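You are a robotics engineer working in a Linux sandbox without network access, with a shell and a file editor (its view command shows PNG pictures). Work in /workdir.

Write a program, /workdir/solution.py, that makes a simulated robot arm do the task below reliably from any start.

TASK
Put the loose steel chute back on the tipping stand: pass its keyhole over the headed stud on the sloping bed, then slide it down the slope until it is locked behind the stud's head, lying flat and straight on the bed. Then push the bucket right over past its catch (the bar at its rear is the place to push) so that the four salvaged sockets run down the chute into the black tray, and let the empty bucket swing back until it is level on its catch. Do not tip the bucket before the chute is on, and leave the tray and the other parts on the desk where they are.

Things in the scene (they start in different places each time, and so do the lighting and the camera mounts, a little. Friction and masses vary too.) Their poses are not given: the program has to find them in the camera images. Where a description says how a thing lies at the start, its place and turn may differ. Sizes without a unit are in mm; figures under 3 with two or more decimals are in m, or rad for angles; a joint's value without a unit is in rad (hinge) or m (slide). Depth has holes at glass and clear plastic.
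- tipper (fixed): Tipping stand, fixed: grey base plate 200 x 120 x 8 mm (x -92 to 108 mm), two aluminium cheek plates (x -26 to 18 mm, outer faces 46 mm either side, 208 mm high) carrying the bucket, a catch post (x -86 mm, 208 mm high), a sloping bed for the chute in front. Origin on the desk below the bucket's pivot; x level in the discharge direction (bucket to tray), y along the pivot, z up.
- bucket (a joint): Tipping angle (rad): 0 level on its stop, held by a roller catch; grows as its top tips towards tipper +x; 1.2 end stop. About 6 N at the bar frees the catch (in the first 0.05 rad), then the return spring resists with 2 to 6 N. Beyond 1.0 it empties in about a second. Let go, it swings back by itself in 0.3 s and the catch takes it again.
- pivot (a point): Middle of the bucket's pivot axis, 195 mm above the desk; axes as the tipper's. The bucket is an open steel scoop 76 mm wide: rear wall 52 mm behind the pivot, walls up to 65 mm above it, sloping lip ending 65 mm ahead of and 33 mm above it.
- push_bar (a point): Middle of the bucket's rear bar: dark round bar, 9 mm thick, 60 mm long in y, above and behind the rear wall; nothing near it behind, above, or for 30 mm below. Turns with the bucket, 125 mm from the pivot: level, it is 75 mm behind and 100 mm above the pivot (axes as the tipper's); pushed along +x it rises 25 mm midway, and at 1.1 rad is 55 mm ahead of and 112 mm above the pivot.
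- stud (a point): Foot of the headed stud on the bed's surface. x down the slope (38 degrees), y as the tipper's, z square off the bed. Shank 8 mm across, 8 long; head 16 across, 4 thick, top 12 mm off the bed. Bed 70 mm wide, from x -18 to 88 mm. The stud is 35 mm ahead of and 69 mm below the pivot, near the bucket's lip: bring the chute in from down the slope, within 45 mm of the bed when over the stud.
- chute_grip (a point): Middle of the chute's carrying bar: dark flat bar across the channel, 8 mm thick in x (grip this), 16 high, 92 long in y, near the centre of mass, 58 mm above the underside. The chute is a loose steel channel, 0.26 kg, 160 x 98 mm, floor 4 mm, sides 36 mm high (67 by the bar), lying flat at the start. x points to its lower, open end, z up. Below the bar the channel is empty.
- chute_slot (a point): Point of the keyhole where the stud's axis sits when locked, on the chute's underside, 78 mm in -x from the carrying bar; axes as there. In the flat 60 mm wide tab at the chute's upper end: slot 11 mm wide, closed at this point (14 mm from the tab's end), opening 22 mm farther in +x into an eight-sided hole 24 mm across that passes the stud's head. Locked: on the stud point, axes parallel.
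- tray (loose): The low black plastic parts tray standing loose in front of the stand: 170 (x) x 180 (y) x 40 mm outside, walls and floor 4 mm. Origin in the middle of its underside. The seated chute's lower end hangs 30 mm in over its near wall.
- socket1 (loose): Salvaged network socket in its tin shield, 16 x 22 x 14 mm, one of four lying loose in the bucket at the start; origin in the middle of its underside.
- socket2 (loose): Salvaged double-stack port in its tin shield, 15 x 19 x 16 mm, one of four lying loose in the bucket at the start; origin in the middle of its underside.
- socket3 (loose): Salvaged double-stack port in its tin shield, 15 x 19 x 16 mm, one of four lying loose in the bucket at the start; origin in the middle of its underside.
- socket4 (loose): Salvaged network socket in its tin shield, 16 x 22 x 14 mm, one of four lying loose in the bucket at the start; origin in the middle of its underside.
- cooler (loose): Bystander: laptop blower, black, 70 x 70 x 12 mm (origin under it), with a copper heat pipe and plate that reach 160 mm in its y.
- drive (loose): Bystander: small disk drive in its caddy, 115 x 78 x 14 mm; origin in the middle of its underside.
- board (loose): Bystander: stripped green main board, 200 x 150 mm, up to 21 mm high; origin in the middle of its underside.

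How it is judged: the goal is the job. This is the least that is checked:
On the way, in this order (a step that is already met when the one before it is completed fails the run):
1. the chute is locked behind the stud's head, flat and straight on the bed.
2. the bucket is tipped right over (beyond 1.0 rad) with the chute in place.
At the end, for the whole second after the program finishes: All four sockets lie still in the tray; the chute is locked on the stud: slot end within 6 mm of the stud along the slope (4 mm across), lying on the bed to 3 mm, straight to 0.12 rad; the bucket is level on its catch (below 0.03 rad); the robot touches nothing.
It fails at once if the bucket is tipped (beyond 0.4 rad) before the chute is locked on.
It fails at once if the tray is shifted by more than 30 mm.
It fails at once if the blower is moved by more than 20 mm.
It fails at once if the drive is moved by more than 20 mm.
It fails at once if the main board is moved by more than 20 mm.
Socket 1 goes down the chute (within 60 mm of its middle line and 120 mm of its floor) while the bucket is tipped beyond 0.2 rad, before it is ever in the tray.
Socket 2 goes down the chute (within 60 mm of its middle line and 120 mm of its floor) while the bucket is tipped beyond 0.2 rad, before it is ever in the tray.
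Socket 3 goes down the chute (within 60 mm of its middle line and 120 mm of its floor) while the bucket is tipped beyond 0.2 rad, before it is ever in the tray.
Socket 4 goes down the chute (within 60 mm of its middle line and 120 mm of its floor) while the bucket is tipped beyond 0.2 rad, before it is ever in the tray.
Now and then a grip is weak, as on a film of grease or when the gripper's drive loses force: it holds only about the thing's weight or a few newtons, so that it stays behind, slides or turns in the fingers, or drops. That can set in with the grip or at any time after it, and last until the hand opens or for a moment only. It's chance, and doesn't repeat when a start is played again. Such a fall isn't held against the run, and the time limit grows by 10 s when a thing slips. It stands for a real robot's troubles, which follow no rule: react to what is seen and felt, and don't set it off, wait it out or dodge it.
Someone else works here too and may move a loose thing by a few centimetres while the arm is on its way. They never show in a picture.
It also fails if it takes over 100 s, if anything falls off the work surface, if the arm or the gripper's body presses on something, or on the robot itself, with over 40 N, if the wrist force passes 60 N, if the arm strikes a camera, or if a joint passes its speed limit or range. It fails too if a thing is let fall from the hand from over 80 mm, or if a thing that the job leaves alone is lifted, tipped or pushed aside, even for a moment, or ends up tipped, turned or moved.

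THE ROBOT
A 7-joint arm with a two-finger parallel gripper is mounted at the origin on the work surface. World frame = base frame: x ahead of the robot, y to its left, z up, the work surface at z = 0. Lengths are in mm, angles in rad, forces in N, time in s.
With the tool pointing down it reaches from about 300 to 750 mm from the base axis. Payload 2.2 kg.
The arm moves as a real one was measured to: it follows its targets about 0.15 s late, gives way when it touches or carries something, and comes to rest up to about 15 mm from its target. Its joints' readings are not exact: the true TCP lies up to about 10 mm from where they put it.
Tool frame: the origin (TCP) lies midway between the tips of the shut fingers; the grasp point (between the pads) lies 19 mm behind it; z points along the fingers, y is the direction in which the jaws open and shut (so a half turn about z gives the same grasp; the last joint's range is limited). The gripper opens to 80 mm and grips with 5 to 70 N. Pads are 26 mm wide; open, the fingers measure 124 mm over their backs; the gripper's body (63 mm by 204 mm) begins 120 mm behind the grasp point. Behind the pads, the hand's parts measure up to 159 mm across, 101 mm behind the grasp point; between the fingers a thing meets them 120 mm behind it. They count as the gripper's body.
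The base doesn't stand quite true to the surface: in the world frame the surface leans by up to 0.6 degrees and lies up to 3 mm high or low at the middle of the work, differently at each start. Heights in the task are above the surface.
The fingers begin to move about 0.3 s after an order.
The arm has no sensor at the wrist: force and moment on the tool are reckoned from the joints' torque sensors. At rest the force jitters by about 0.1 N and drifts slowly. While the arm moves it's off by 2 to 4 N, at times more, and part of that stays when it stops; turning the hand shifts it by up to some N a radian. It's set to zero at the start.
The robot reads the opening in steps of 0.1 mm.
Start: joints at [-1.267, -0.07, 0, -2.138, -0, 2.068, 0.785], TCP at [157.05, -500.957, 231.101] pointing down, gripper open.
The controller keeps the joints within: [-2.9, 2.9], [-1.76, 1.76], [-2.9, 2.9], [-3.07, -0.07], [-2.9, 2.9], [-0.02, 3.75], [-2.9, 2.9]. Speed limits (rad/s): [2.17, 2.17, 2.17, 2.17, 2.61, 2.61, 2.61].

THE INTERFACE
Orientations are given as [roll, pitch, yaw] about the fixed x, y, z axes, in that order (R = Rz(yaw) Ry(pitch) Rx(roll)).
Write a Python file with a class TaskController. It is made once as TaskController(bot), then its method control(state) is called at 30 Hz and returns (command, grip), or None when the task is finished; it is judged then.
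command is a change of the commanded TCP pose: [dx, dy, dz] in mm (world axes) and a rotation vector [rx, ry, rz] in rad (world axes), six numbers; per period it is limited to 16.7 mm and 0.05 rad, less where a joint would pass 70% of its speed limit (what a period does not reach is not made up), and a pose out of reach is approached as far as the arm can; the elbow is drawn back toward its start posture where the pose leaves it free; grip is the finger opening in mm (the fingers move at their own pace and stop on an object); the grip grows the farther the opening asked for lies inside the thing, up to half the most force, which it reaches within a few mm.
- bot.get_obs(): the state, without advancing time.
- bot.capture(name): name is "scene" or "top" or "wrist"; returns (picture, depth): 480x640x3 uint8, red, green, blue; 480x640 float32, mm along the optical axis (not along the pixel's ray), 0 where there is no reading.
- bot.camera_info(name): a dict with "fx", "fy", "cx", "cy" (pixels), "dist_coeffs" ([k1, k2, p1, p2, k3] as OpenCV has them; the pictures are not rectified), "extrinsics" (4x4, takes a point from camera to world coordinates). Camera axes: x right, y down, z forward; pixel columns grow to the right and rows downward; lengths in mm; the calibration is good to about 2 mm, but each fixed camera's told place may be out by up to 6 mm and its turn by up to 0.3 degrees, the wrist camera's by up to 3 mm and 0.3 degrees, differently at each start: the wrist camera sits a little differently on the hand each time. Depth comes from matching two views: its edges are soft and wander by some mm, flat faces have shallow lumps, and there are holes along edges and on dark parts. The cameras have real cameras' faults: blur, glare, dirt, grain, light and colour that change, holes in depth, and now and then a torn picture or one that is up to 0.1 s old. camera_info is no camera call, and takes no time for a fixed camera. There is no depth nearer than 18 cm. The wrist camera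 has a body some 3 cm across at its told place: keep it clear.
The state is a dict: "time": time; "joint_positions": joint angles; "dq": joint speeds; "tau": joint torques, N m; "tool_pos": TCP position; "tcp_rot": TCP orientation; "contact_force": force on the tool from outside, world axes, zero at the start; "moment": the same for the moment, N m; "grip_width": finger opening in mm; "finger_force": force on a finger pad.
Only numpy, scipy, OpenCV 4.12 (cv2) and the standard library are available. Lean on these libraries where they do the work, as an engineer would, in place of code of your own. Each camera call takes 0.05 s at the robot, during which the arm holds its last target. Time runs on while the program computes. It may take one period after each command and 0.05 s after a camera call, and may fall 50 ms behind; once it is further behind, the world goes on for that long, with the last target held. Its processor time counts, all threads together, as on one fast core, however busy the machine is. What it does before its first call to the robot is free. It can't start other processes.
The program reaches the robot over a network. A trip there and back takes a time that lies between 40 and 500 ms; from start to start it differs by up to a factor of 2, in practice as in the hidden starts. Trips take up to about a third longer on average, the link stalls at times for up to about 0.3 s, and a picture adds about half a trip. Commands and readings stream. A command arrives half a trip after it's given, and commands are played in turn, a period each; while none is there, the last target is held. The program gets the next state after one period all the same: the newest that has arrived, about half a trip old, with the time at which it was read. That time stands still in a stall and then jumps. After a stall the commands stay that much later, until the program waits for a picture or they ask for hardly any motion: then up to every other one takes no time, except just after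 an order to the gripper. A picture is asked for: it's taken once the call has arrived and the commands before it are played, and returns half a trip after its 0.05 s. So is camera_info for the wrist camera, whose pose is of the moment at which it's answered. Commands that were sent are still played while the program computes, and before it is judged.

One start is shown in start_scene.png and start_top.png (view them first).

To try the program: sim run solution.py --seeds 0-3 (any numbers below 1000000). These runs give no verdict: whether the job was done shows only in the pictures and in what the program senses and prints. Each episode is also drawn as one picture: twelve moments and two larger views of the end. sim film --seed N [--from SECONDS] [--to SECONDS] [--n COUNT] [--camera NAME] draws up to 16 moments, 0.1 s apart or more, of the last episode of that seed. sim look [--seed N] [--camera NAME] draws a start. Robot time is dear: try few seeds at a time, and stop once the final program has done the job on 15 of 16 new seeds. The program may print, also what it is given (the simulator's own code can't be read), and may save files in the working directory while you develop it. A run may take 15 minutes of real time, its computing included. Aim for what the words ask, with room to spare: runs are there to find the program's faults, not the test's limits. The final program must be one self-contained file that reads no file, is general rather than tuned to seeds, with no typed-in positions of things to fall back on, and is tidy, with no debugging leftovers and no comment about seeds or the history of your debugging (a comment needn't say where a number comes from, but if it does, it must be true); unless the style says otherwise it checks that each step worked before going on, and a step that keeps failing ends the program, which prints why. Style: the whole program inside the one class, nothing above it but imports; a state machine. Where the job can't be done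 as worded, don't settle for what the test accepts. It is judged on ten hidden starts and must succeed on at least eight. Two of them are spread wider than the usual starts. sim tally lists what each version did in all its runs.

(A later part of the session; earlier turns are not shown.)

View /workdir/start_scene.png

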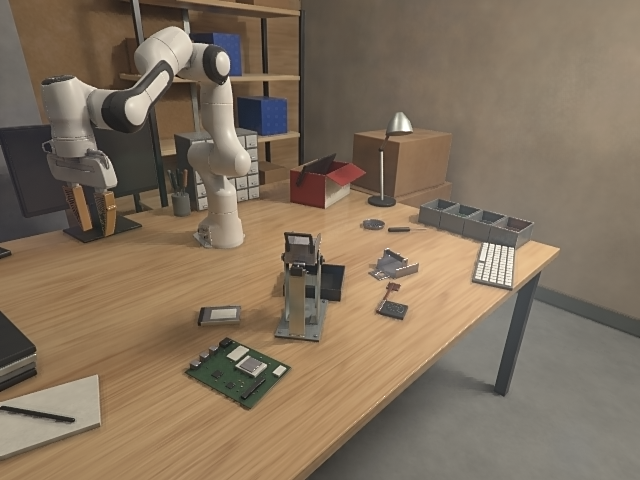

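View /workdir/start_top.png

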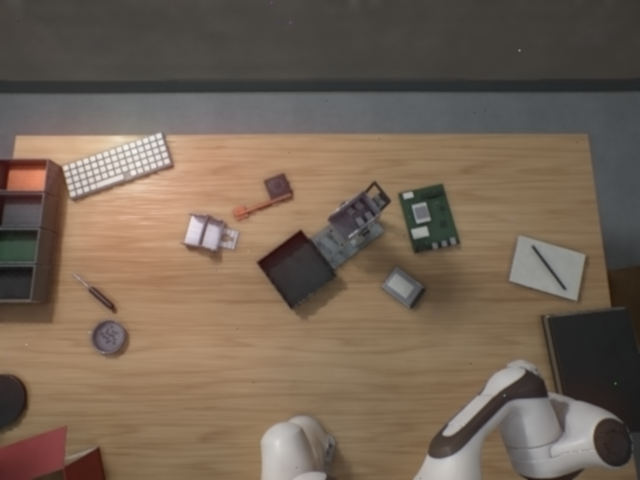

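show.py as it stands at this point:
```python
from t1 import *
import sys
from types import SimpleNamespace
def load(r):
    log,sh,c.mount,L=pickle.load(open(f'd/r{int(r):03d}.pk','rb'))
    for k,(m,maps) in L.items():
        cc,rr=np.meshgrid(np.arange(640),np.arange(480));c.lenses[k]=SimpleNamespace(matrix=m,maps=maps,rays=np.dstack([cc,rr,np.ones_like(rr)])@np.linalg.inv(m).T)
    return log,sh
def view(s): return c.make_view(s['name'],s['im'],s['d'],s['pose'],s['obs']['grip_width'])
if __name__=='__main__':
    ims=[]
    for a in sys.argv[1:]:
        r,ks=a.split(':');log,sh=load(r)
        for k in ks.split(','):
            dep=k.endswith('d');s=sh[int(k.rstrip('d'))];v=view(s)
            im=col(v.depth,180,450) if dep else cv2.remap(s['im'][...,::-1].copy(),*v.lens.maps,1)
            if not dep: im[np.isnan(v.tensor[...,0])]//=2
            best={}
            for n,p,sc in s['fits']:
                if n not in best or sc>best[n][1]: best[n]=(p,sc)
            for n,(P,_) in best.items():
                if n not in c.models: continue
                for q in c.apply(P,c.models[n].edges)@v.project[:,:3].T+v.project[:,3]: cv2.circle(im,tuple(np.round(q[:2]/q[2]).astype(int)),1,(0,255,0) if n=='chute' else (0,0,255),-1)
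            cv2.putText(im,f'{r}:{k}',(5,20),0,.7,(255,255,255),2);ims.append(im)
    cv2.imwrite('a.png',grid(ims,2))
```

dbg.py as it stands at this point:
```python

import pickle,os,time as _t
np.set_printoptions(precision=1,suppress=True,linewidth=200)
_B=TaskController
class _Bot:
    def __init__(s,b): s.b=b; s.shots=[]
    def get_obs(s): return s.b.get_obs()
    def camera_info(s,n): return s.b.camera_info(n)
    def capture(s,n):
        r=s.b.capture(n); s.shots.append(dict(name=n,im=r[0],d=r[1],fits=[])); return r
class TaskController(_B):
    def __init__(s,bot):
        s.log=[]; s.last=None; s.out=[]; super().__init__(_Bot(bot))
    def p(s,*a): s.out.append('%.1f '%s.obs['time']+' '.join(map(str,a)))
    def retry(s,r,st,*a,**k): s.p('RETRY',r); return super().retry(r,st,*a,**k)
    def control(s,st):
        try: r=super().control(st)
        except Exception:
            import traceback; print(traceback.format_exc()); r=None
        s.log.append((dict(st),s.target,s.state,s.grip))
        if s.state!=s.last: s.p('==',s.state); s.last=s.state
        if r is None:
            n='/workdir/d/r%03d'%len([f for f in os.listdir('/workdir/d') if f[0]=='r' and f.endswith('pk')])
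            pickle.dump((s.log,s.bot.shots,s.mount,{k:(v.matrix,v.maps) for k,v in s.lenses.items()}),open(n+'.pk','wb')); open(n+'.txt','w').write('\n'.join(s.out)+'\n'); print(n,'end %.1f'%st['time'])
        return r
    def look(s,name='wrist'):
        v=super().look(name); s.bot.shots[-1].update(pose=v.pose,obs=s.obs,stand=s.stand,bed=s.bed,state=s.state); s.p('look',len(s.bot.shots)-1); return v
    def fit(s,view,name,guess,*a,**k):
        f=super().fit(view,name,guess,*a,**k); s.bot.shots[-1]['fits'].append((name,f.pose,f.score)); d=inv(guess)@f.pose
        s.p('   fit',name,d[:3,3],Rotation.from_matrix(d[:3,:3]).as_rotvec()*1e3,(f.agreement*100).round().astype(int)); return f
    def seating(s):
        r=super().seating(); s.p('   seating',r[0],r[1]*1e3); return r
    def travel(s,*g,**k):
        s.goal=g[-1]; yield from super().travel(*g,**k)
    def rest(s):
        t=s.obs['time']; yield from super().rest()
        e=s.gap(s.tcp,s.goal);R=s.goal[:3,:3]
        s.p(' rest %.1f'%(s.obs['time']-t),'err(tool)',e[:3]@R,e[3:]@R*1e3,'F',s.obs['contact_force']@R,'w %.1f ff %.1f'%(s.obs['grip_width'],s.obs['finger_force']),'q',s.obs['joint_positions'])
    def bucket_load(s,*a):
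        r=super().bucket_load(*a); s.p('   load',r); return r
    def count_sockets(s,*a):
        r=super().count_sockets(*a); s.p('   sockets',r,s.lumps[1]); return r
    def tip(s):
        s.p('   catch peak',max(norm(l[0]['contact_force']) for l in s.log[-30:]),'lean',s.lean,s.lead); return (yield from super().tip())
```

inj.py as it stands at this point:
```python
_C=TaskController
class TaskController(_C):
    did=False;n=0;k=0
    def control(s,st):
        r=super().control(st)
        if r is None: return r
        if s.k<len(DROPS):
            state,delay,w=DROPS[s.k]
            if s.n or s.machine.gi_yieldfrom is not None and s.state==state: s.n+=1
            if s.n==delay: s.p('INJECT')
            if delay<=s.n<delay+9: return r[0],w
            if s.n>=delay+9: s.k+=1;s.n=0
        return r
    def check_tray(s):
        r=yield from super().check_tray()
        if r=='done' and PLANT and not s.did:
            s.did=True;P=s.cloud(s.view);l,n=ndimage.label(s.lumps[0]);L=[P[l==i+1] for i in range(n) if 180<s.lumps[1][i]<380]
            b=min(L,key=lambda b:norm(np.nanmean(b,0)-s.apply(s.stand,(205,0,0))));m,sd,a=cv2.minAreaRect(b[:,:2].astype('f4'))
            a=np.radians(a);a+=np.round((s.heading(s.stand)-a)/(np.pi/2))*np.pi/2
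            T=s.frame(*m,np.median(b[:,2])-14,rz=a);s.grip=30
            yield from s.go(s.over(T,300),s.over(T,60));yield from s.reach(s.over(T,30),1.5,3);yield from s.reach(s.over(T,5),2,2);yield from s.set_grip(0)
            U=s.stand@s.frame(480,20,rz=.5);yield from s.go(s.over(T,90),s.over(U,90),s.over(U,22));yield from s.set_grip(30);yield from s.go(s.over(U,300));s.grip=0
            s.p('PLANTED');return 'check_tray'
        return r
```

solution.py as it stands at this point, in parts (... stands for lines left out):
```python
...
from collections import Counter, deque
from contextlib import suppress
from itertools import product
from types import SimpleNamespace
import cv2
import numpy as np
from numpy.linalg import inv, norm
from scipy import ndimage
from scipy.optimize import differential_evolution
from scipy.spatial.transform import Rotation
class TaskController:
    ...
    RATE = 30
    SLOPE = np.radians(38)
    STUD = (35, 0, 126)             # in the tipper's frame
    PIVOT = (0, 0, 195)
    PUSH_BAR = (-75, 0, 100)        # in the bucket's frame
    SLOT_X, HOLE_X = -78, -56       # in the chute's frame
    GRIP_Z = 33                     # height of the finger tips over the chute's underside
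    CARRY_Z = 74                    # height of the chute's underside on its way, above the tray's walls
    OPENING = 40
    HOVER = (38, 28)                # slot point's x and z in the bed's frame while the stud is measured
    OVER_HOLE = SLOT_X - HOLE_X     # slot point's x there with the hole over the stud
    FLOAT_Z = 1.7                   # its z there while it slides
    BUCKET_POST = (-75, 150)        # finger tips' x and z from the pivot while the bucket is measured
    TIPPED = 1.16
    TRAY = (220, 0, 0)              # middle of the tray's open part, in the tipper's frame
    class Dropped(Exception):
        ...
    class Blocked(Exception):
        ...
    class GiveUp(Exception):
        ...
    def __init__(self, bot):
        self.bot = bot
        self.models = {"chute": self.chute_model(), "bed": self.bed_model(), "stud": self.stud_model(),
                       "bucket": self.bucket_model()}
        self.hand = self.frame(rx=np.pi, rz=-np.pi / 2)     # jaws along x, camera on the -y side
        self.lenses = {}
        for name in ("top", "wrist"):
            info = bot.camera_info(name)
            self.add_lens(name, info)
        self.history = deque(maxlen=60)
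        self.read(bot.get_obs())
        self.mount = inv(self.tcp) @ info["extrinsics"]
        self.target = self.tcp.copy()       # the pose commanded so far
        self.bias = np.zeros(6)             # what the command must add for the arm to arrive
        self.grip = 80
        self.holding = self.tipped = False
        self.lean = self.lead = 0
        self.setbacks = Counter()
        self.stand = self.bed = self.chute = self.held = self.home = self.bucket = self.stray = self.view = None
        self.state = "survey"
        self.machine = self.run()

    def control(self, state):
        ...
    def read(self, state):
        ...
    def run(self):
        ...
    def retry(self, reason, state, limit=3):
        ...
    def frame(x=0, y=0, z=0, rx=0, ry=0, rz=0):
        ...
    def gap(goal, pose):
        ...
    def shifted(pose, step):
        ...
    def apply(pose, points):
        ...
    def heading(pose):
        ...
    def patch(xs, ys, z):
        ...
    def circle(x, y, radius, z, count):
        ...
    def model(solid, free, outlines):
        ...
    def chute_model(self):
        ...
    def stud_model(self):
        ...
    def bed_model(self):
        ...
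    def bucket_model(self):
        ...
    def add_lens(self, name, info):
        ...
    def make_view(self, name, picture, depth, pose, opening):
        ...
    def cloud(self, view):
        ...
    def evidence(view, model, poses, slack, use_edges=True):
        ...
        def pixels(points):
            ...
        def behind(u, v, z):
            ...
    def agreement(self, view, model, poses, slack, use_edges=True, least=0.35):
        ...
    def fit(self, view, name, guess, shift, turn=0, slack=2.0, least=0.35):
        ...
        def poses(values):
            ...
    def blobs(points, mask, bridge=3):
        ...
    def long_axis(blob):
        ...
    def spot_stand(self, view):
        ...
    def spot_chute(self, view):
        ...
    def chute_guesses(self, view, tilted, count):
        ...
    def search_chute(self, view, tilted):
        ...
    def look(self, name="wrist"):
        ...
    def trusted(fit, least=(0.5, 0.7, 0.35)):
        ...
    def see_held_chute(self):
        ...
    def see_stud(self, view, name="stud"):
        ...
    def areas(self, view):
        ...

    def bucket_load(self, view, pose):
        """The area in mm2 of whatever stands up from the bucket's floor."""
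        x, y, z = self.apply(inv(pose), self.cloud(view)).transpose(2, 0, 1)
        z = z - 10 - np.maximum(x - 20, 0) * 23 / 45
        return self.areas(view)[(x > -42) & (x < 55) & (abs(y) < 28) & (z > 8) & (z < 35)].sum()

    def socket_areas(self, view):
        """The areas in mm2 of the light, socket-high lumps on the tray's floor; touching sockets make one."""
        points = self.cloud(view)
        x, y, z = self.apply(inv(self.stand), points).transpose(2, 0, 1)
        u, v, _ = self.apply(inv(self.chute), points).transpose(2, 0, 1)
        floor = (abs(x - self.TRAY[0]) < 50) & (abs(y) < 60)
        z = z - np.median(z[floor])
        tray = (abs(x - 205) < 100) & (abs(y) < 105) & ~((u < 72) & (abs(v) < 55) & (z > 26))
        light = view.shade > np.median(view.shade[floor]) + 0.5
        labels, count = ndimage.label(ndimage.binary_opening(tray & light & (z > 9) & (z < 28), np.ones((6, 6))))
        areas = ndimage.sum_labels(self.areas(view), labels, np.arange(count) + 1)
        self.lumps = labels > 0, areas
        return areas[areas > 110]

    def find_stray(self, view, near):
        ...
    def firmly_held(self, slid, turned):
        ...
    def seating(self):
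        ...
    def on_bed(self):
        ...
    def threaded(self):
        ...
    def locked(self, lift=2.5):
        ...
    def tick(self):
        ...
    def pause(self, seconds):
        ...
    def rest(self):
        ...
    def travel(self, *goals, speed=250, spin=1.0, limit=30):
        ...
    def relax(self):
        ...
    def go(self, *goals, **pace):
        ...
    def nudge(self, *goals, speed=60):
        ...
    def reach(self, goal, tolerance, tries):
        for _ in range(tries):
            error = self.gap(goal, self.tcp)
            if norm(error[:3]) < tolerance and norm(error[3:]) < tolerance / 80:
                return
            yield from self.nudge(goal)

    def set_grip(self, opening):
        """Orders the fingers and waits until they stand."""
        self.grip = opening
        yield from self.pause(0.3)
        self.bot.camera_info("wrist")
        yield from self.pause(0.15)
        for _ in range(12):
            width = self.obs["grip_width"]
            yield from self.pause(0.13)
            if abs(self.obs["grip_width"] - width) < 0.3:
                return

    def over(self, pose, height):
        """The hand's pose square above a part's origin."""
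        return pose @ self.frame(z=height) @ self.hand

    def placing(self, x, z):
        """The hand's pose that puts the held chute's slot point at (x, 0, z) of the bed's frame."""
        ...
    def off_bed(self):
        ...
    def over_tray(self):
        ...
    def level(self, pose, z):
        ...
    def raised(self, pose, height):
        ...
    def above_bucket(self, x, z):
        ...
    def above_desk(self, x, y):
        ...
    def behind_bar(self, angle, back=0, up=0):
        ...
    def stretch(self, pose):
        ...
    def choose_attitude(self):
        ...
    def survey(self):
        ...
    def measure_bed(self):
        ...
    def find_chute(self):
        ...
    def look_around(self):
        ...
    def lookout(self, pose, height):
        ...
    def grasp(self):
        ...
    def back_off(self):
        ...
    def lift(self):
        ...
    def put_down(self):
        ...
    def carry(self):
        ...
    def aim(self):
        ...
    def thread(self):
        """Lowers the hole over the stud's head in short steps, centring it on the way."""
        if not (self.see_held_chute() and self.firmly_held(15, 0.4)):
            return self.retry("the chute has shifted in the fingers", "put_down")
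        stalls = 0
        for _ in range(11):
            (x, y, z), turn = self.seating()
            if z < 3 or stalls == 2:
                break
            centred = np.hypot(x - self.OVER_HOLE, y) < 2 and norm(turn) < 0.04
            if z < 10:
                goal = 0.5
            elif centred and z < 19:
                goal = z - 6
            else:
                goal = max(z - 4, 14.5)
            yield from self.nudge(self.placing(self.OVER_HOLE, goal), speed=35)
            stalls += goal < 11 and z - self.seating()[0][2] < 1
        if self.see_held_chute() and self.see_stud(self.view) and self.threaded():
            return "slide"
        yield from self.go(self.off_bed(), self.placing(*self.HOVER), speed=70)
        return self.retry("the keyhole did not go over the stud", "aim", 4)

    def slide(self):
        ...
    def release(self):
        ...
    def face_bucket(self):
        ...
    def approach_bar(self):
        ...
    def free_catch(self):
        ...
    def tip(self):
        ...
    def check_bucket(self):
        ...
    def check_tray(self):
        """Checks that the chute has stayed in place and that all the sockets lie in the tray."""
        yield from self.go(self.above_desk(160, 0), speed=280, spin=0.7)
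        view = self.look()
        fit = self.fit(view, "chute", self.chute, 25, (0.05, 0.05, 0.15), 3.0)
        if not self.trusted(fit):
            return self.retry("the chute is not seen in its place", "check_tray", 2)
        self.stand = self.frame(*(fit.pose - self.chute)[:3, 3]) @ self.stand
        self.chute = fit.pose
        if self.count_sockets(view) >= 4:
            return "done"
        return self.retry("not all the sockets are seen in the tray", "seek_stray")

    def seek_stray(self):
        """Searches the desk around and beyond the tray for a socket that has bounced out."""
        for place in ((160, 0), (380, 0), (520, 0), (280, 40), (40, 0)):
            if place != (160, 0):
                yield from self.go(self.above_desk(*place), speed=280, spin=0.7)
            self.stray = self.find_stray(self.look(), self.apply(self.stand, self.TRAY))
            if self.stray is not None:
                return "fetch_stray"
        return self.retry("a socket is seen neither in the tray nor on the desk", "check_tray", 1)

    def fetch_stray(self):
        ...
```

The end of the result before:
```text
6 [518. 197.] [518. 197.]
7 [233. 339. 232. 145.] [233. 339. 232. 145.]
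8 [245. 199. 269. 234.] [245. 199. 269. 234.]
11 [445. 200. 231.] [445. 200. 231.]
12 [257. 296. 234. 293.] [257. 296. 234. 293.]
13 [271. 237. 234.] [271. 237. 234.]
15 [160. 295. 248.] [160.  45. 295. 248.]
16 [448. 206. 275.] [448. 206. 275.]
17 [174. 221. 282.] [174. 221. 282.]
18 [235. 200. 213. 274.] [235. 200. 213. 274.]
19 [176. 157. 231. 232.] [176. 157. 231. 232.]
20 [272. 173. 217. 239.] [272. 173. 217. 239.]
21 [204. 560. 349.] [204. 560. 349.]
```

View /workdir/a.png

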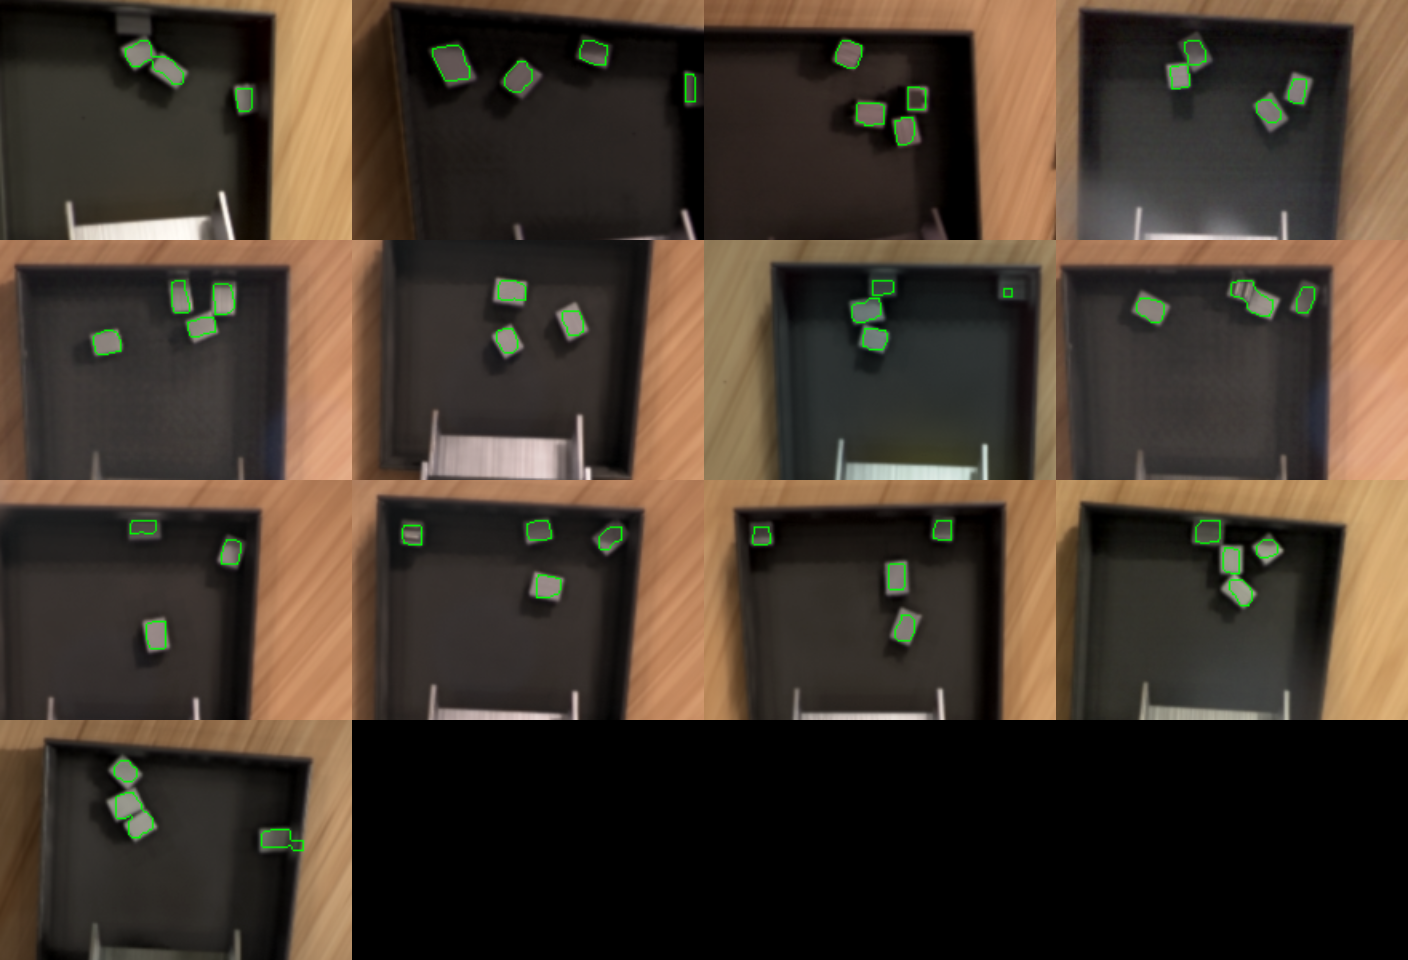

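```bash
cd /workdir; python3 - <<'E'
s=open('solution.py').read()
def rep(a,b):
    global s
    assert a in s,a
    s=s.replace(a,b)
rep('''    def socket_areas(self, view):
        """The areas in mm2 of the light, socket-high lumps on the tray's floor; touching sockets make one."""''','''    def count_sockets(self, view, shadowed):
        """Counts the socket-high lumps on the tray's floor, touching ones by their area.

        Lumps as dark as the floor may be sockets in a wall's shadow or part of the wall; they count if asked.
        """''')
rep("light = view.shade > np.median(view.shade[floor]) + 0.5","light = shadowed | (view.shade > np.median(view.shade[floor]) + 0.3)")
rep("        return areas[areas > 110]\n","        return int(np.ceil((areas - 115) / 290).sum())\n")
rep("if self.count_sockets(view) >= 4:","if self.count_sockets(view, shadowed=self.desk_clear) >= 4:")
rep('''        return self.retry("a socket is seen neither''','''        self.desk_clear = True
        return self.retry("a socket is seen neither''')
rep('''        return self.retry("a socket is seen neither in the tray nor on the desk", "check_tray", 1)''','''        return self.retry("no socket is seen on the desk either", "check_tray", 1)''')
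rep("self.holding = self.tipped = False","self.holding = self.tipped = self.desk_clear = False")
open('solution.py','w').write(s)
s=open('dbg.py').read()
s=s.replace("def count_sockets(s,*a):","def count_sockets(s,*a,**k):").replace("count_sockets(*a)","count_sockets(*a,**k)");open('dbg.py','w').write(s)
s=open('inj.py').read()
s=s.replace("b=min(L,key=lambda b:norm(np.nanmean(b,0)-s.apply(s.stand,(205,0,0))))","M=[s.apply(inv(s.stand),np.nanmean(b,0)) for b in L];b=L[np.argmax([min([285-m[0],85-abs(m[1])]+[norm(m-o)-10 for o in M if o is not m]) for m in M])]").replace("180<","120<")
open('inj.py','w').write(s)
E
cat > inj.sh <<'E'
(cat solution.py dbg.py; echo "DROPS=$2;PLANT=$3"; cat inj.py) > ex$1.py; sim run ex$1.py --seeds $1-$1
E
sh inj.sh 13 "[]" 1; sh inj.sh 14 "[('thread',25,40)]" 0; sed -n '/== aim/,/== release/p;/PLANTED/,$p' d/r022.txt | cut -c1-125; sed -n '/INJECT/,/== release/p' d/r023.txt | cut -c1-125
```

```text
seed 13: ran (97.97 s, 1.34 s of it while the program computed)
  peaks (forces smoothed over 0.04 s; joint_speed as a share of its limit): {'wrist_N': 31.03, 'joint_speed': 0.53}; upsets: ['chute was moved 32 mm at 6.2 s']
  printed:
    15.0 s: the fingers did not shut on the bar; going to 'back_off'.
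    62.4 s: not all the sockets are seen in the tray; going to 'seek_stray'.
    Done: the chute is locked on, the bucket is empty and level.
    /workdir/d/r022 end 96.2
seed 13 drawn, picture: /workdir/pics/film_36_13.png
1 run
seed 14: ran (64.03 s, 1.55 s of it while the program computed)
  peaks (forces smoothed over 0.04 s; joint_speed as a share of its limit): {'wrist_N': 39.78, 'joint_speed': 0.65}
  printed:
    51.2 s: not all the sockets are seen in the tray; going to 'seek_stray'.
    60.7 s: no socket is seen on the desk either; going to 'check_tray'.
    Done: the chute is locked on, the bucket is empty and level.
    /workdir/d/r023 end 62.2
seed 14 drawn, picture: /workdir/pics/film_37_14.png
1 run
27.8 == aim
29.4  rest 0.3 err(tool) [ 3.7 -2.5  3.5] [-2.9  2.3 20.1] F [ 1.8 -1.7  2.8] w 5.8 ff 35.0 q [ 0.5  0.3 -0.3 -2.1 -0.9  2.3 
29.6 look 10
29.6    fit chute [ 0.1 -0.  -0. ] [ 0.7 -1.2 -1.5] [ 97 100  72]
29.6    seating [-19.6  -2.2  19.6] [ -1.8   2.1 -21.1]
29.6 == thread
30.4  rest 0.4 err(tool) [ 1.8  2.4 -0.7] [-5.5 -2.5  2.2] F [ 2.  -1.   2.2] w 5.8 ff 35.0 q [ 0.5  0.3 -0.3 -2.1 -0.9  2.3 
30.4    seating [-24.6  -1.5  16.8] [ 2.5  5.5 -2.2]
31.1  rest 0.5 err(tool) [-0.1  0.5 -0.3] [-3.7 -5.  -2.1] F [ 2.6 -0.5  2.4] w 5.8 ff 35.0 q [ 0.5  0.3 -0.2 -2.1 -0.9  2.3 
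31.1    seating [-22.7   0.1  15.1] [5.  3.7 2. ]
31.8  rest 0.4 err(tool) [-3.5  2.4 -1.7] [-4.8 -9.9 -4.6] F [ 2.9 -0.   2.3] w 5.8 ff 35.0 q [ 0.5  0.3 -0.2 -2.1 -0.9  2.3 
31.8    seating [-24.5   3.5  11.2] [9.9 4.8 4.5]
31.8    seating [-24.5   3.5  11.2] [9.9 4.8 4.5]
32.5  rest 0.4 err(tool) [-0.3 -2.   1.4] [ 0.3 -0.8 -9.7] F [3.  0.4 1.7] w 5.8 ff 35.0 q [ 0.5  0.3 -0.2 -2.1 -0.9  2.3  1.
32.5    seating [-20.   -0.5  13.1] [ 0.9 -0.3  9.7]
33.2  rest 0.5 err(tool) [-0.1 -0.1  0.9] [ 1.6  0.6 -5.5] F [ 3.2 -0.2  1.5] w 5.8 ff 35.0 q [ 0.5  0.3 -0.2 -2.1 -0.9  2.3 
33.2    seating [-21.8  -0.4  13.5] [-0.6 -1.6  5.5]
33.9  rest 0.4 err(tool) [-0.9  2.8 -3.8] [ 1.8 -0.  -2.2] F [ 2.9 -0.8  0.6] w 5.8 ff 35.0 q [ 0.4  0.3 -0.2 -2.1 -0.9  2.3 
33.9    seating [-24.7   0.8  11.2] [ 0.  -1.8  2.2]
33.9    seating [-24.7   0.8  11.2] [ 0.  -1.8  2.2]
34.6  rest 0.4 err(tool) [ 1.3 -1.9  0.5] [ 4.5  5.3 -9. ] F [ 1.  -1.   1.7] w 5.8 ff 35.0 q [ 0.4  0.3 -0.2 -2.1 -0.9  2.3 
34.6    seating [-20.   -2.3  13.7] [-5.3 -4.5  9.1]
35.2  rest 0.3 err(tool) [ 1.  -1.3  0.9] [ 4.5  4.5 -5.1] F [ 1.4 -1.7  1.9] w 5.8 ff 35.0 q [ 0.4  0.3 -0.2 -2.1 -0.9  2.3 
35.2    seating [-20.6  -1.6  13.2] [-4.5 -4.5  5.2]
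35.7  rest 0.3 err(tool) [ 1.  -1.2  0.9] [4.5 4.5 0. ] F [ 1.5 -1.6  1.6] w 5.8 ff 35.0 q [ 0.4  0.3 -0.2 -2.1 -0.9  2.3  1.
35.7    seating [-20.6  -1.1  13.2] [-4.5 -4.4 -0. ]
36.5  rest 0.4 err(tool) [-1.5  1.4 -1.6] [-0.8 -1.6  1.9] F [ 3.4 -1.9  2.3] w 5.8 ff 35.0 q [ 0.4  0.3 -0.2 -2.1 -0.9  2.3 
36.5    seating [-23.4   1.7   8.9] [ 1.6  0.8 -1.9]
36.5    seating [-23.4   1.7   8.9] [ 1.6  0.8 -1.9]
37.4  rest 0.4 err(tool) [-5.1  0.3 -0.6] [ -5.6 -12.1  -0.9] F [ 1.7 -0.7  1.4] w 5.8 ff 35.0 q [ 0.4  0.3 -0.2 -2.1 -0.9  2
37.4    seating [-22.4   5.4   1.5] [12.1  5.6  0.8]
37.6 look 11
37.6    fit chute [-0.1  0.   0.1] [-0.5  1.8  2.5] [97 85 68]
37.6    fit stud [-0.2  0.1 -0.5] [ 0. -0. -0.] [ 97 100  61]
37.6    seating [-22.3   5.1   2.3] [11.3  7.3  3.4]
37.6    seating [-22.3   5.1   2.3] [11.3  7.3  3.4]
37.6 == slide
38.6  rest 0.4 err(tool) [-0.7  0.1 -0.2] [ 1.1  0.7 -0.2] F [ 1.9 -0.7  2.6] w 5.8 ff 35.0 q [ 0.4  0.3 -0.2 -2.1 -0.9  2.4 
38.6    seating [-14.4   0.6   1.8] [-0.7 -1.1  0.2]
39.6  rest 0.5 err(tool) [0.3 0.1 0.7] [2.7 1.1 0.8] F [ 1.4 -0.2  2.1] w 5.8 ff 35.0 q [ 0.4  0.3 -0.2 -2.1 -0.9  2.4  1.3]
39.6    seating [-6.4 -0.2  0.8] [-1.1 -2.7 -0.8]
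40.4  rest 0.4 err(tool) [1.7 0.7 0.3] [0.2 3.6 1.2] F [1.7 0.9 2. ] w 5.8 ff 35.0 q [ 0.4  0.3 -0.2 -2.1 -0.9  2.4  1.3]
40.4    seating [ 0.8 -1.8  1.4] [-3.6 -0.2 -1.2]
40.6 look 12
40.6    fit chute [-0.2 -0.2 -0.2] [-5.4  4.  -7.2] [92 95 63]
40.6    fit stud [1.2 0.3 0.3] [ 0. -0. -0.] [ 99 100  44]
40.6    seating [-0.6 -1.7  1.2] [-9.   3.9 -8.4]
40.6 == release
93.3 PLANTED
96.2  rest 0.9 err(tool) [-1.8  0.7  1.9] [-12.1 -15.7  14.4] F [-1.1  3.3  0. ] w 0.5 ff 0.0 q [ 0.3  0.1 -0.2 -1.7  0.   1.
96.4 look 21
96.4    fit chute [ 0.3 -0.7 -0.4] [-0.9  1.1 13.4] [ 67 100  57]
96.4    sockets 4 [220.4 257.6 254.6 208.4]
96.4 == done
21.2 INJECT
21.9  rest 0.5 err(tool) [-1.5  3.7 -2.7] [-8.5 -5.5 -7.6] F [ 1.6 -0.2 -0.8] w 29.9 ff 0.4 q [ 0.2  0.1 -0.1 -2.4 -1.2  2.5 
21.9    seating [-25.9   1.1  15.1] [5.7 8.5 7.4]
22.6  rest 0.4 err(tool) [ 0.2  1.5 -0.2] [-3.7  1.  -8.6] F [ 0.8 -0.9  0.9] w 5.0 ff 35.0 q [ 0.2  0.1 -0.1 -2.4 -1.2  2.5 
22.6    seating [-23.7  -0.9  15.1] [-0.8  3.8  8.7]
23.2  rest 0.3 err(tool) [ 0.1  1.6 -5.5] [-3.2  1.1 -8.3] F [-0.2 -0.1 -4.9] w 5.0 ff 35.0 q [ 0.2  0.1 -0.1 -2.4 -1.2  2.5 
23.2    seating [-23.6  -0.8  14.8] [-0.9  3.3  8.4]
23.2    seating [-23.6  -0.8  14.8] [-0.9  3.3  8.4]
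23.9  rest 0.3 err(tool) [ 0.1  1.7 -5.5] [-2.8  1.3 -8. ] F [ -1.5   0.5 -11.1] w 5.0 ff 35.0 q [ 0.2  0.1 -0.1 -2.4 -1.2  2
23.9    seating [-23.6  -0.7  14.6] [-1.1  2.8  8. ]
23.9    seating [-23.6  -0.7  14.6] [-1.1  2.8  8. ]
24.1 look 8
24.1    fit chute [ 3.2 -0.9 -6. ] [  1. -60.  -5.] [-19  89  49]
24.1    fit chute [ -0.5   0.2 -14. ] [2.7 0.3 1. ] [98 82 64]
24.1    fit chute [ 0.3  0.1 -0.3] [ 1.7 -1.5 -1.4] [96 98 63]
24.1    fit stud [ 0.2 -0.6 -0.2] [ 0.  0. -0.] [ 94 100  50]
24.1    seating [-24.1   0.2   0.4] [3.3 1.7 7.5]
24.1    seating [-24.1   0.2   0.4] [3.3 1.7 7.5]
24.1 == slide
25.2  rest 0.4 err(tool) [1.1 4.8 1.6] [-2.8  5.1 -1.1] F [ -0.    1.8 -10.8] w 5.0 ff 35.0 q [ 0.2  0.1 -0.  -2.4 -1.2  2.5 
25.2    seating [-21.1  -1.5   0.5] [-5.1  2.8  1.2]
26.0  rest 0.4 err(tool) [ 2.3 -1.1  1.4] [ 3.6  6.1 -0.5] F [ 0.3  1.3 -9.2] w 5.0 ff 35.0 q [ 0.2  0.1 -0.  -2.4 -1.2  2.5 
26.0    seating [-11.9  -2.6   0. ] [-6.1 -3.6  0.7]
26.5  rest 0.3 err(tool) [ 2.2 -1.   1.4] [ 3.6  6.1 -0.5] F [ 0.4  1.5 -9.2] w 5.0 ff 35.0 q [ 0.2  0.1 -0.  -2.4 -1.2  2.5 
26.5    seating [-11.9  -2.6  -0. ] [-6.1 -3.6  0.7]
27.0  rest 0.3 err(tool) [ 2.2 -1.   1.4] [ 3.6  6.1 -0.5] F [ 0.4  1.6 -9.3] w 5.0 ff 35.0 q [ 0.2  0.1 -0.  -2.4 -1.2  2.5 
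27.0    seating [-11.9  -2.6  -0. ] [-6.1 -3.6  0.7]
27.9  rest 0.4 err(tool) [-1.1 -4.6  1.2] [12.8  2.5  0.5] F [ 0.3 -0.1 -5.7] w 5.0 ff 35.0 q [ 0.2  0.1 -0.  -2.4 -1.2  2.5 
27.9    seating [ 1.3  1.  -0.6] [ -2.6 -12.8  -0.3]
28.2 look 9
28.2    fit chute [-0.9  0.6 -0.2] [12.3 10.6  2.8] [ 93 100  60]
28.2    fit stud [ 0.9  1.1 -0. ] [ 0.  0. -0.] [ 97 100  45]
28.2    seating [-0.5  0.2  0. ] [ 9.8 -2.2  2.5]
28.2 == release
```

```bash
cd /workdir; sed -n '/== find_chute/,/== lift/p;/== check_tray/,/PLANTED/p' d/r022.txt | cut -c1-135; sed -n '/== check_tray/,$p' d/r023.txt | cut -c1-135; grep -n "look" d/r022.txt | tail -8 | tr '\n' ' '; python3 show.py 22:3,4,16,17,18,19 23:13,-1
```

View /workdir/a.png

```text
7.8 == find_chute
9.5  rest 0.6 err(tool) [0.5 2.  2.7] [-17.  -16.4   0.5] F [1.8 3.2 0.4] w 39.9 ff 0.0 q [ 0.6  0.2  0.2 -2.1 -0.1  2.3  1.1]
9.8 look 3
9.8    fit chute [1.1 2.  0.7] [ 1.7 -4.3  4.1] [ 90 100  76]
9.8    seating [425.    7.6 170.7] [ -22.  -662.6   76.7]
9.8 == grasp
11.3  rest 0.4 err(tool) [-3.1  0.4 -3.5] [1.6 2.9 4.4] F [ 2.3  2.  -0.7] w 39.9 ff 0.0 q [ 0.7  0.3  0.1 -2.1 -0.1  2.5  1.1]
12.0  rest 0.5 err(tool) [-2.9  0.8 -0.3] [0.7 3.2 0.3] F [ 1.9  3.2 -0.7] w 39.9 ff 0.0 q [ 0.7  0.3  0.1 -2.1 -0.1  2.5  1.1]
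12.8  rest 0.6 err(tool) [-0.2  0.  -0.3] [ 1.5  5.7 -0.1] F [ 1.7  2.8 -0.2] w 39.9 ff 0.0 q [ 0.7  0.3  0.1 -2.1 -0.1  2.5  1.1]
13.0 look 4
13.0    fit chute [1.  1.7 0.1] [1.  1.1 3.2] [ 91 100  76]
15.0 RETRY the fingers did not shut on the bar
15.0 == back_off
15.3  rest 0.3 err(tool) [-0.1 -0.1 -0.2] [ 1.7  5.3 -0.2] F [2.3 2.8 0.1] w 39.9 ff 0.0 q [ 0.7  0.3  0.  -2.1 -0.   2.5  1. ]
16.9  rest 0.6 err(tool) [3.9 2.4 0.9] [ -7.8  23.9 -26.9] F [ 3.7  2.7 -0.4] w 39.9 ff 0.0 q [ 0.7  0.1  0.  -2.  -0.   2.1  1.1]
17.1 look 5
17.1    fit chute [-1.9 -5.2 -0. ] [-25.6   9.7   8.6] [ 78 100  72]
17.1    fit chute [ 1.8  5.4 -0.1] [25.5 -6.5 12.6] [61 66 42]
17.1    fit chute [-1.4  2.2  0.7] [-11.1   6.2  44.2] [38 96 24]
17.1    fit chute [  1.9 -12.1   0.5] [ 7.1 -4.5 10.6] [40 73 26]
17.1 == find_chute
19.1  rest 0.4 err(tool) [-3.7  0.1  0.3] [ -4.6 -17.4  15.9] F [ 1.9  3.4 -0.8] w 39.9 ff 0.0 q [ 0.7  0.2  0.  -2.1 -0.   2.3  1.1]
19.4 look 6
19.4    fit chute [ 1.9  2.7 -0.3] [ 6.5 -5.4  1.6] [ 90 100  72]
19.4    seating [422.1   7.7 168.9] [ -16.2 -659.1   75.5]
19.4 == grasp
20.9  rest 0.4 err(tool) [-0.1  0.4 -0.4] [-2.2  0.6 -2.3] F [ 1.6  4.4 -0.6] w 39.9 ff 0.0 q [ 0.7  0.3  0.  -2.1 -0.   2.5  1. ]
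21.2 look 7
21.2    fit chute [ 1.4  1.6 -0.1] [-2.6 -2.3  3. ] [93 99 74]
22.2    seating [421.5   7.3 169.3] [ -18.8 -657.    78.3]
22.2    seating [421.5   7.3 169.3] [ -18.8 -657.    78.3]
22.2 == lift
60.3 == check_tray
62.2  rest 0.5 err(tool) [1.8 6.8 3.4] [-17.8  16.5 -20.6] F [-2.   4.2 -0.5] w 0.5 ff 0.0 q [-0.1  0.1  0.1 -1.7  0.   1.8 -1.2]
62.4 look 16
62.4    fit chute [ -8.5   0.1 -10.4] [ 14.4 -49.5 -18. ] [ 62 100  51]
62.4    sockets 3 [174.7 291.2 239.9]
62.4 RETRY not all the sockets are seen in the tray
62.8 look 17
62.8 == seek_stray
64.8  rest 0.7 err(tool) [ 1.3 -0.1  0.4] [ 19.9  13.  -21.2] F [-1.   4.9 -0.6] w 0.5 ff 0.0 q [ 0.2 -0.   0.2 -1.8  0.   1.8 -0.8]
65.2 look 18
65.2 == fetch_stray
67.8  rest 0.5 err(tool) [ 0.6 -4.3  1.3] [ 26.7   5.1 -17.4] F [-0.4  4.9 -0.3] w 39.9 ff 0.0 q [ 0.4  0.3  0.1 -2.1 -0.   2.3 -0.1]
68.0 look 19
69.5  rest 0.4 err(tool) [ 0.  -0.6 -1.6] [1.  0.3 1.7] F [-0.5  4.7 -1.4] w 39.9 ff 0.0 q [ 0.5  0.4  0.1 -2.1 -0.   2.5 -0.1]
70.9  rest 0.4 err(tool) [-1.1 -0.3 -0. ] [-3.2 -1.9  1.1] F [-1.5  5.3 -1.6] w 39.9 ff 0.0 q [ 0.5  0.4  0.  -2.1 -0.   2.5 -0.1]
74.5  rest 0.7 err(tool) [-3.4 -2.4  1.9] [  5.  -16.3   6.7] F [ 0.1  4.9 -0.6] w 13.2 ff 35.0 q [ 0.2  0.4 -0.1 -2.1  0.   2.4 -0.5]
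76.8 == check_tray
78.5  rest 0.4 err(tool) [-1.3  1.2  1.4] [-14.2 -11.1  18.5] F [-1.8  4.8  0.1] w 30.0 ff 0.0 q [ 0.1  0.1 -0.  -1.7  0.   1.8 -1.2]
78.7 look 20
78.7    fit chute [0.3 0.1 4.1] [10.4 50.  -4.1] [79 86 53]
78.7    sockets 4 [179.2 225.2 250.7 190.6]
82.5  rest 0.5 err(tool) [-3.3  1.5  1.3] [  1.3 -16.1 -23. ] F [ 2.1  2.6 -0.3] w 30.0 ff 0.0 q [ 0.2  0.5 -0.  -1.9  0.   2.3  0.5]
83.8  rest 0.3 err(tool) [-0.5  0.2 -1.9] [-2.7 -1.1 -0.8] F [ 0.6  2.9 -0.4] w 30.0 ff 0.0 q [ 0.2  0.5 -0.  -1.9  0.   2.4  0.5]
84.4  rest 0.5 err(tool) [-0.4  0.  -0.4] [-2.7 -0.6 -0.4] F [ 1.4  2.8 -1.1] w 30.0 ff 0.0 q [ 0.2  0.5 -0.  -1.9  0.   2.4  0.5]
85.6  rest 0.3 err(tool) [-0.5 -0.5 -6.7] [-2.8  0.4 -0.8] F [-0.1  2.4 -8.4] w 30.0 ff 3.9 q [ 0.2  0.5 -0.  -1.9  0.   2.4  0.5]
86.1  rest 0.3 err(tool) [-0.9 -0.4 -5.8] [-0.9 -0.2  0.4] F [ -0.4   2.3 -12.7] w 30.0 ff 6.2 q [ 0.2  0.5 -0.  -1.9  0.   2.4  0.5]
90.0  rest 0.9 err(tool) [-2.1 -2.2  3.1] [ 7.5 -7.1 14.8] F [1.1 3.5 0.2] w 0.5 ff 0.0 q [ 0.5  0.3  0.1 -2.2 -0.1  2.6  0.5]
93.3  rest 0.5 err(tool) [2.3 4.8 1.7] [-26.4  15.7  12.8] F [1.1 3.7 0.9] w 30.0 ff 0.0 q [ 0.6 -0.1  0.1 -2.  -0.   1.9  0.5]
93.3 PLANTED
48.8 == check_tray
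50.9  rest 0.7 err(tool) [-1.5  7.2  1.1] [-17.5  13.7 -18.6] F [1.  0.2 1.6] w 0.5 ff 0.0 q [-0.1 -0.1  0.2 -1.9  0.   1.8 -1.5]
51.2 look 13
51.2    fit chute [-11.5   2.  -11.8] [ -8.6 -11.7   4.3] [ 83 100  45]
51.2    sockets 3 [230.4 224.5 313.3]
51.2 RETRY not all the sockets are seen in the tray
51.5 look 14
51.5 == seek_stray
53.4  rest 0.6 err(tool) [-2.6 -0.2 -0.2] [ 13.7   0.1 -22.3] F [1.3 0.3 1.3] w 0.5 ff 0.0 q [ 0.2 -0.4  0.2 -2.2  0.1  1.8 -1.2]
53.6 look 15
56.0  rest 1.4 err(tool) [ 2.5 -0.5 -1.3] [  5.1  15.6 -17.9] F [1.  1.1 0.9] w 0.5 ff 0.0 q [ 0.5 -0.4  0.2 -2.2  0.1  1.8 -0.8]
56.4 look 16
58.2  rest 0.5 err(tool) [ 5.8 -3.8  2. ] [ 5.3 20.6 16.8] F [0.8 0.3 0.3] w 0.5 ff 0.0 q [ 0.4 -0.4 -0.2 -2.2 -0.   1.8 -1.2]
58.5 look 17
60.5  rest 0.6 err(tool) [-2.  -0.3  2.2] [ -0.8 -16.7  12.4] F [ 0.5 -0.2  1.2] w 0.5 ff 0.0 q [ 0.1  0.2 -0.2 -1.5  0.1  1.8 -1.6]
60.7 look 18
60.7 RETRY no socket is seen on the desk either
60.7 == check_tray
62.2  rest 0.6 err(tool) [ 4.1 -0.   0.4] [ 11.9  35.1 -19.2] F [-0.2  0.3 -0.4] w 0.5 ff 0.0 q [ 0.1 -0.  -0.1 -1.8  0.   1.8 -1.5]
62.5 look 19
62.5    fit chute [ 0.8  0.5 -2.6] [ 11.3 -10.4 -13. ] [ 67 100  54]
62.5    sockets 9 [192.1 108.4 412.3  83.6 115.8 134.6 247.5 383.3 567.2]
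62.5 == done
109:47.7 look 14 122:60.3 look 15 127:62.4 look 16 131:62.8 look 17 134:65.2 look 18 137:68.0 look 19 143:78.7 look 20 155:96.4 look 21
```

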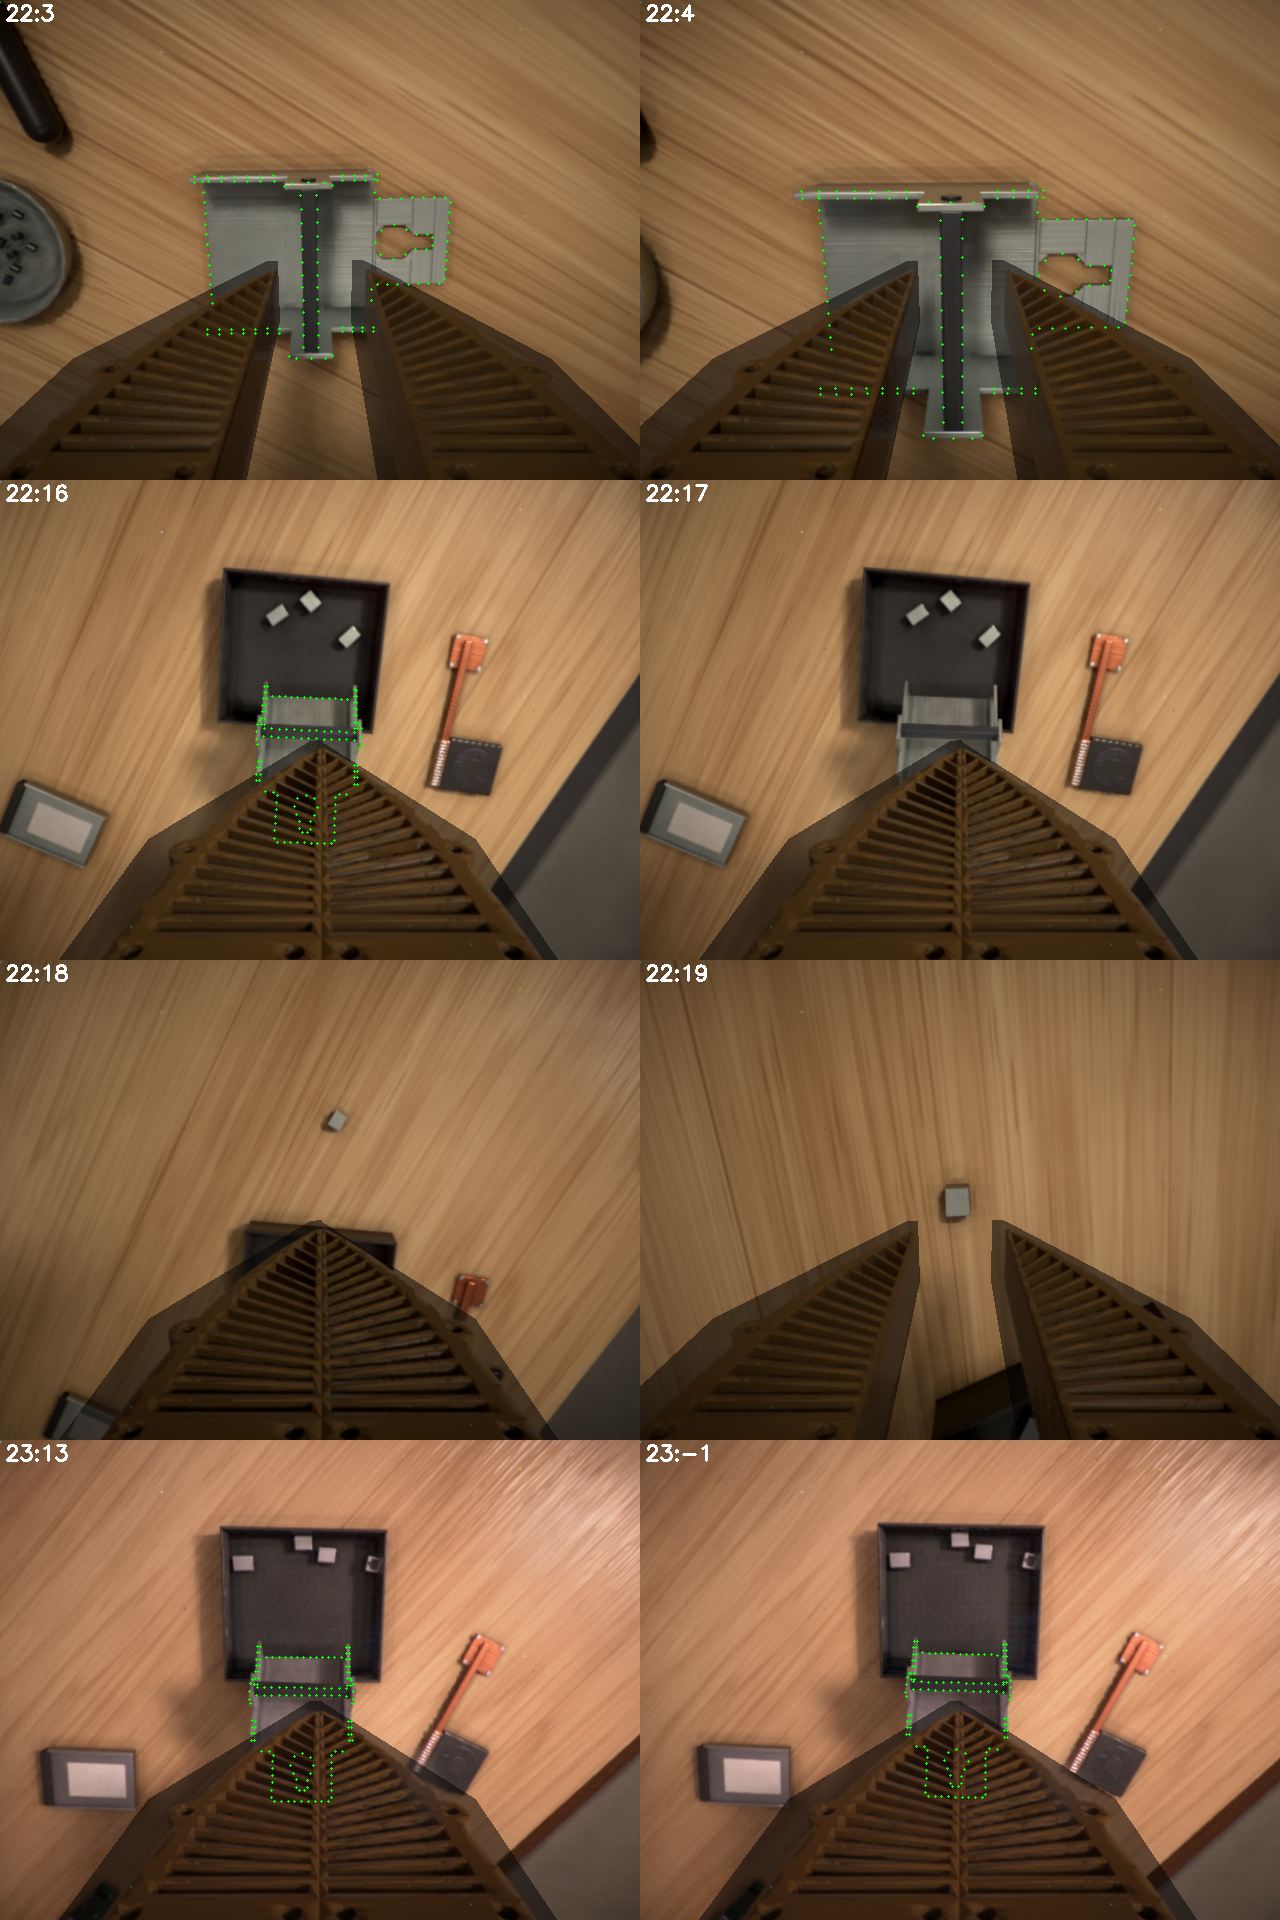

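```bash
cd /workdir; python3 - <<'E'
import pickle
log=pickle.load(open('d/r022.pk','rb'))[0]
print([(round(l[0]['time'],2),l[3],round(l[0]['grip_width'],1)) for l in log if 12.9<l[0]['time']<14.4][::2])
s=open('solution.py').read()
def cut(a,b,new):
    global s
    i=s.index(a);j=s.index(b,i) if b else len(s);s=s[:i]+new+s[j:]
def rep(a,b):
    global s
    assert a in s,a
    s=s.replace(a,b)
cut('    def set_grip(','    def over(','''    def set_grip(self, opening):
        """Orders the fingers and waits until they have moved and stand again."""
        self.grip = opening
        start = last = self.obs
        for _ in range(round(2.5 * self.RATE)):
            yield from self.tick()
            if self.obs["time"] - last["time"] > 0.12:
                width = self.obs["grip_width"]
                if abs(width - last["grip_width"]) < 0.3 and abs(width - start["grip_width"]) > 2:
                    return
                last = self.obs

''')
cut('            centred = np.hypot','            yield from self.nudge(self.placing(self.OVER_HOLE, goal)','''            off = np.hypot(x - self.OVER_HOLE, y)
            if z < 11.3:
                goal = max(z - 7, 0.5)
            elif (z < 13.5 and off < 3.5) or (z < 19 and off < 2 and norm(turn) < 0.04):
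                goal = z - 5
            else:
                goal = max(z - 4, 14.5)
''')
rep("stalls += goal < 11 and","stalls += goal < 11 and")
rep("if z < 3 or stalls == 2:","if z < 3.5 or stalls == 2:")
rep("light = shadowed | (view.shade > np.median(view.shade[floor]) + 0.3)","light = shadowed | ndimage.binary_closing(view.shade > np.median(view.shade[floor]) + 0.3, iterations=3)")
rep("(z > 9) & (z < 28)","(z > 9) & (z < 25)")
rep('''            if place != (160, 0):
''','''            if self.obs["time"] > 88:
                raise self.GiveUp("no time is left to look for the missing socket")
            if place != (160, 0):
''')
open('solution.py','w').write(s)
E
python3 - <<'E'
from show import *
np.set_printoptions(precision=0)
for r,k in [(r,-1) for r in (11,12,13,15,16,17,18,19,20,21,22,23)]+[(22,16),(23,13),(17,13),(19,16)]:
    log,sh=load(r);s=sh[k];v=view(s);C=s['bed']@c.frame(78);f=c.fit(v,'chute',C,25,.1,3);c.chute=f.pose;c.stand=c.frame(*(f.pose-C)[:3,3])@s['bed']@np.linalg.inv(c.frame(*c.STUD,ry=c.SLOPE));print(r,k,c.count_sockets(v,False),c.lumps[1],c.count_sockets(v,True),c.lumps[1])
E
```

```text
[(13.03, 0, 39.9), (13.09, 0, 39.9), (13.17, 0, 39.9), (13.24, 0, 39.9), (13.31, 0, 39.9), (13.49, 0, 36.7), (13.51, 0, 35.3), (13.51, 0, 35.3), (13.51, 40, 35.3), (13.77, 40, 10.2), (13.83, 40, 5.8), (13.9, 40, 5.8), (13.97, 40, 5.8), (14.37, 40, 7.6)]
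11 -1 4 [457. 201. 239.] 4 [479. 205. 240.]
12 -1 4 [258. 296. 234. 293.] 4 [318. 303. 234. 293.]
13 -1 3 [279. 237. 234.] 3 [280. 237. 234.]
15 -1 3 [527. 107. 251.] 4 [349. 591. 258.]
16 -1 4 [450. 205. 275.] 4 [527. 212. 275.]
17 -1 3 [265. 223. 284.] 3 [302. 223. 284.]
18 -1 4 [246. 209. 228. 274.] 4 [273. 239. 237. 274.]
19 -1 4 [187. 180. 231. 233.] 5 [339. 470. 231.  46. 233.]
20 -1 4 [269. 175. 217. 239.] 4 [269. 186. 217. 239.]
21 -1 4 [211. 560. 317.] 4 [240. 561. 330.]
22 -1 4 [220. 258. 255. 208.] 4 [220. 258. 257. 208.]
23 -1 3 [256. 247. 349.] 4 [351. 247. 383. 311.]
22 16 3 [175. 293. 240.] 3 [175. 298. 240.]
23 13 3 [230. 225. 313.] 4 [254. 225. 313. 235.]
17 13 3 [301. 190. 307.] 3 [351. 191. 309.]
19 16 4 [198. 152. 271. 228.] 5 [ 74. 460. 245. 271. 228.]
```

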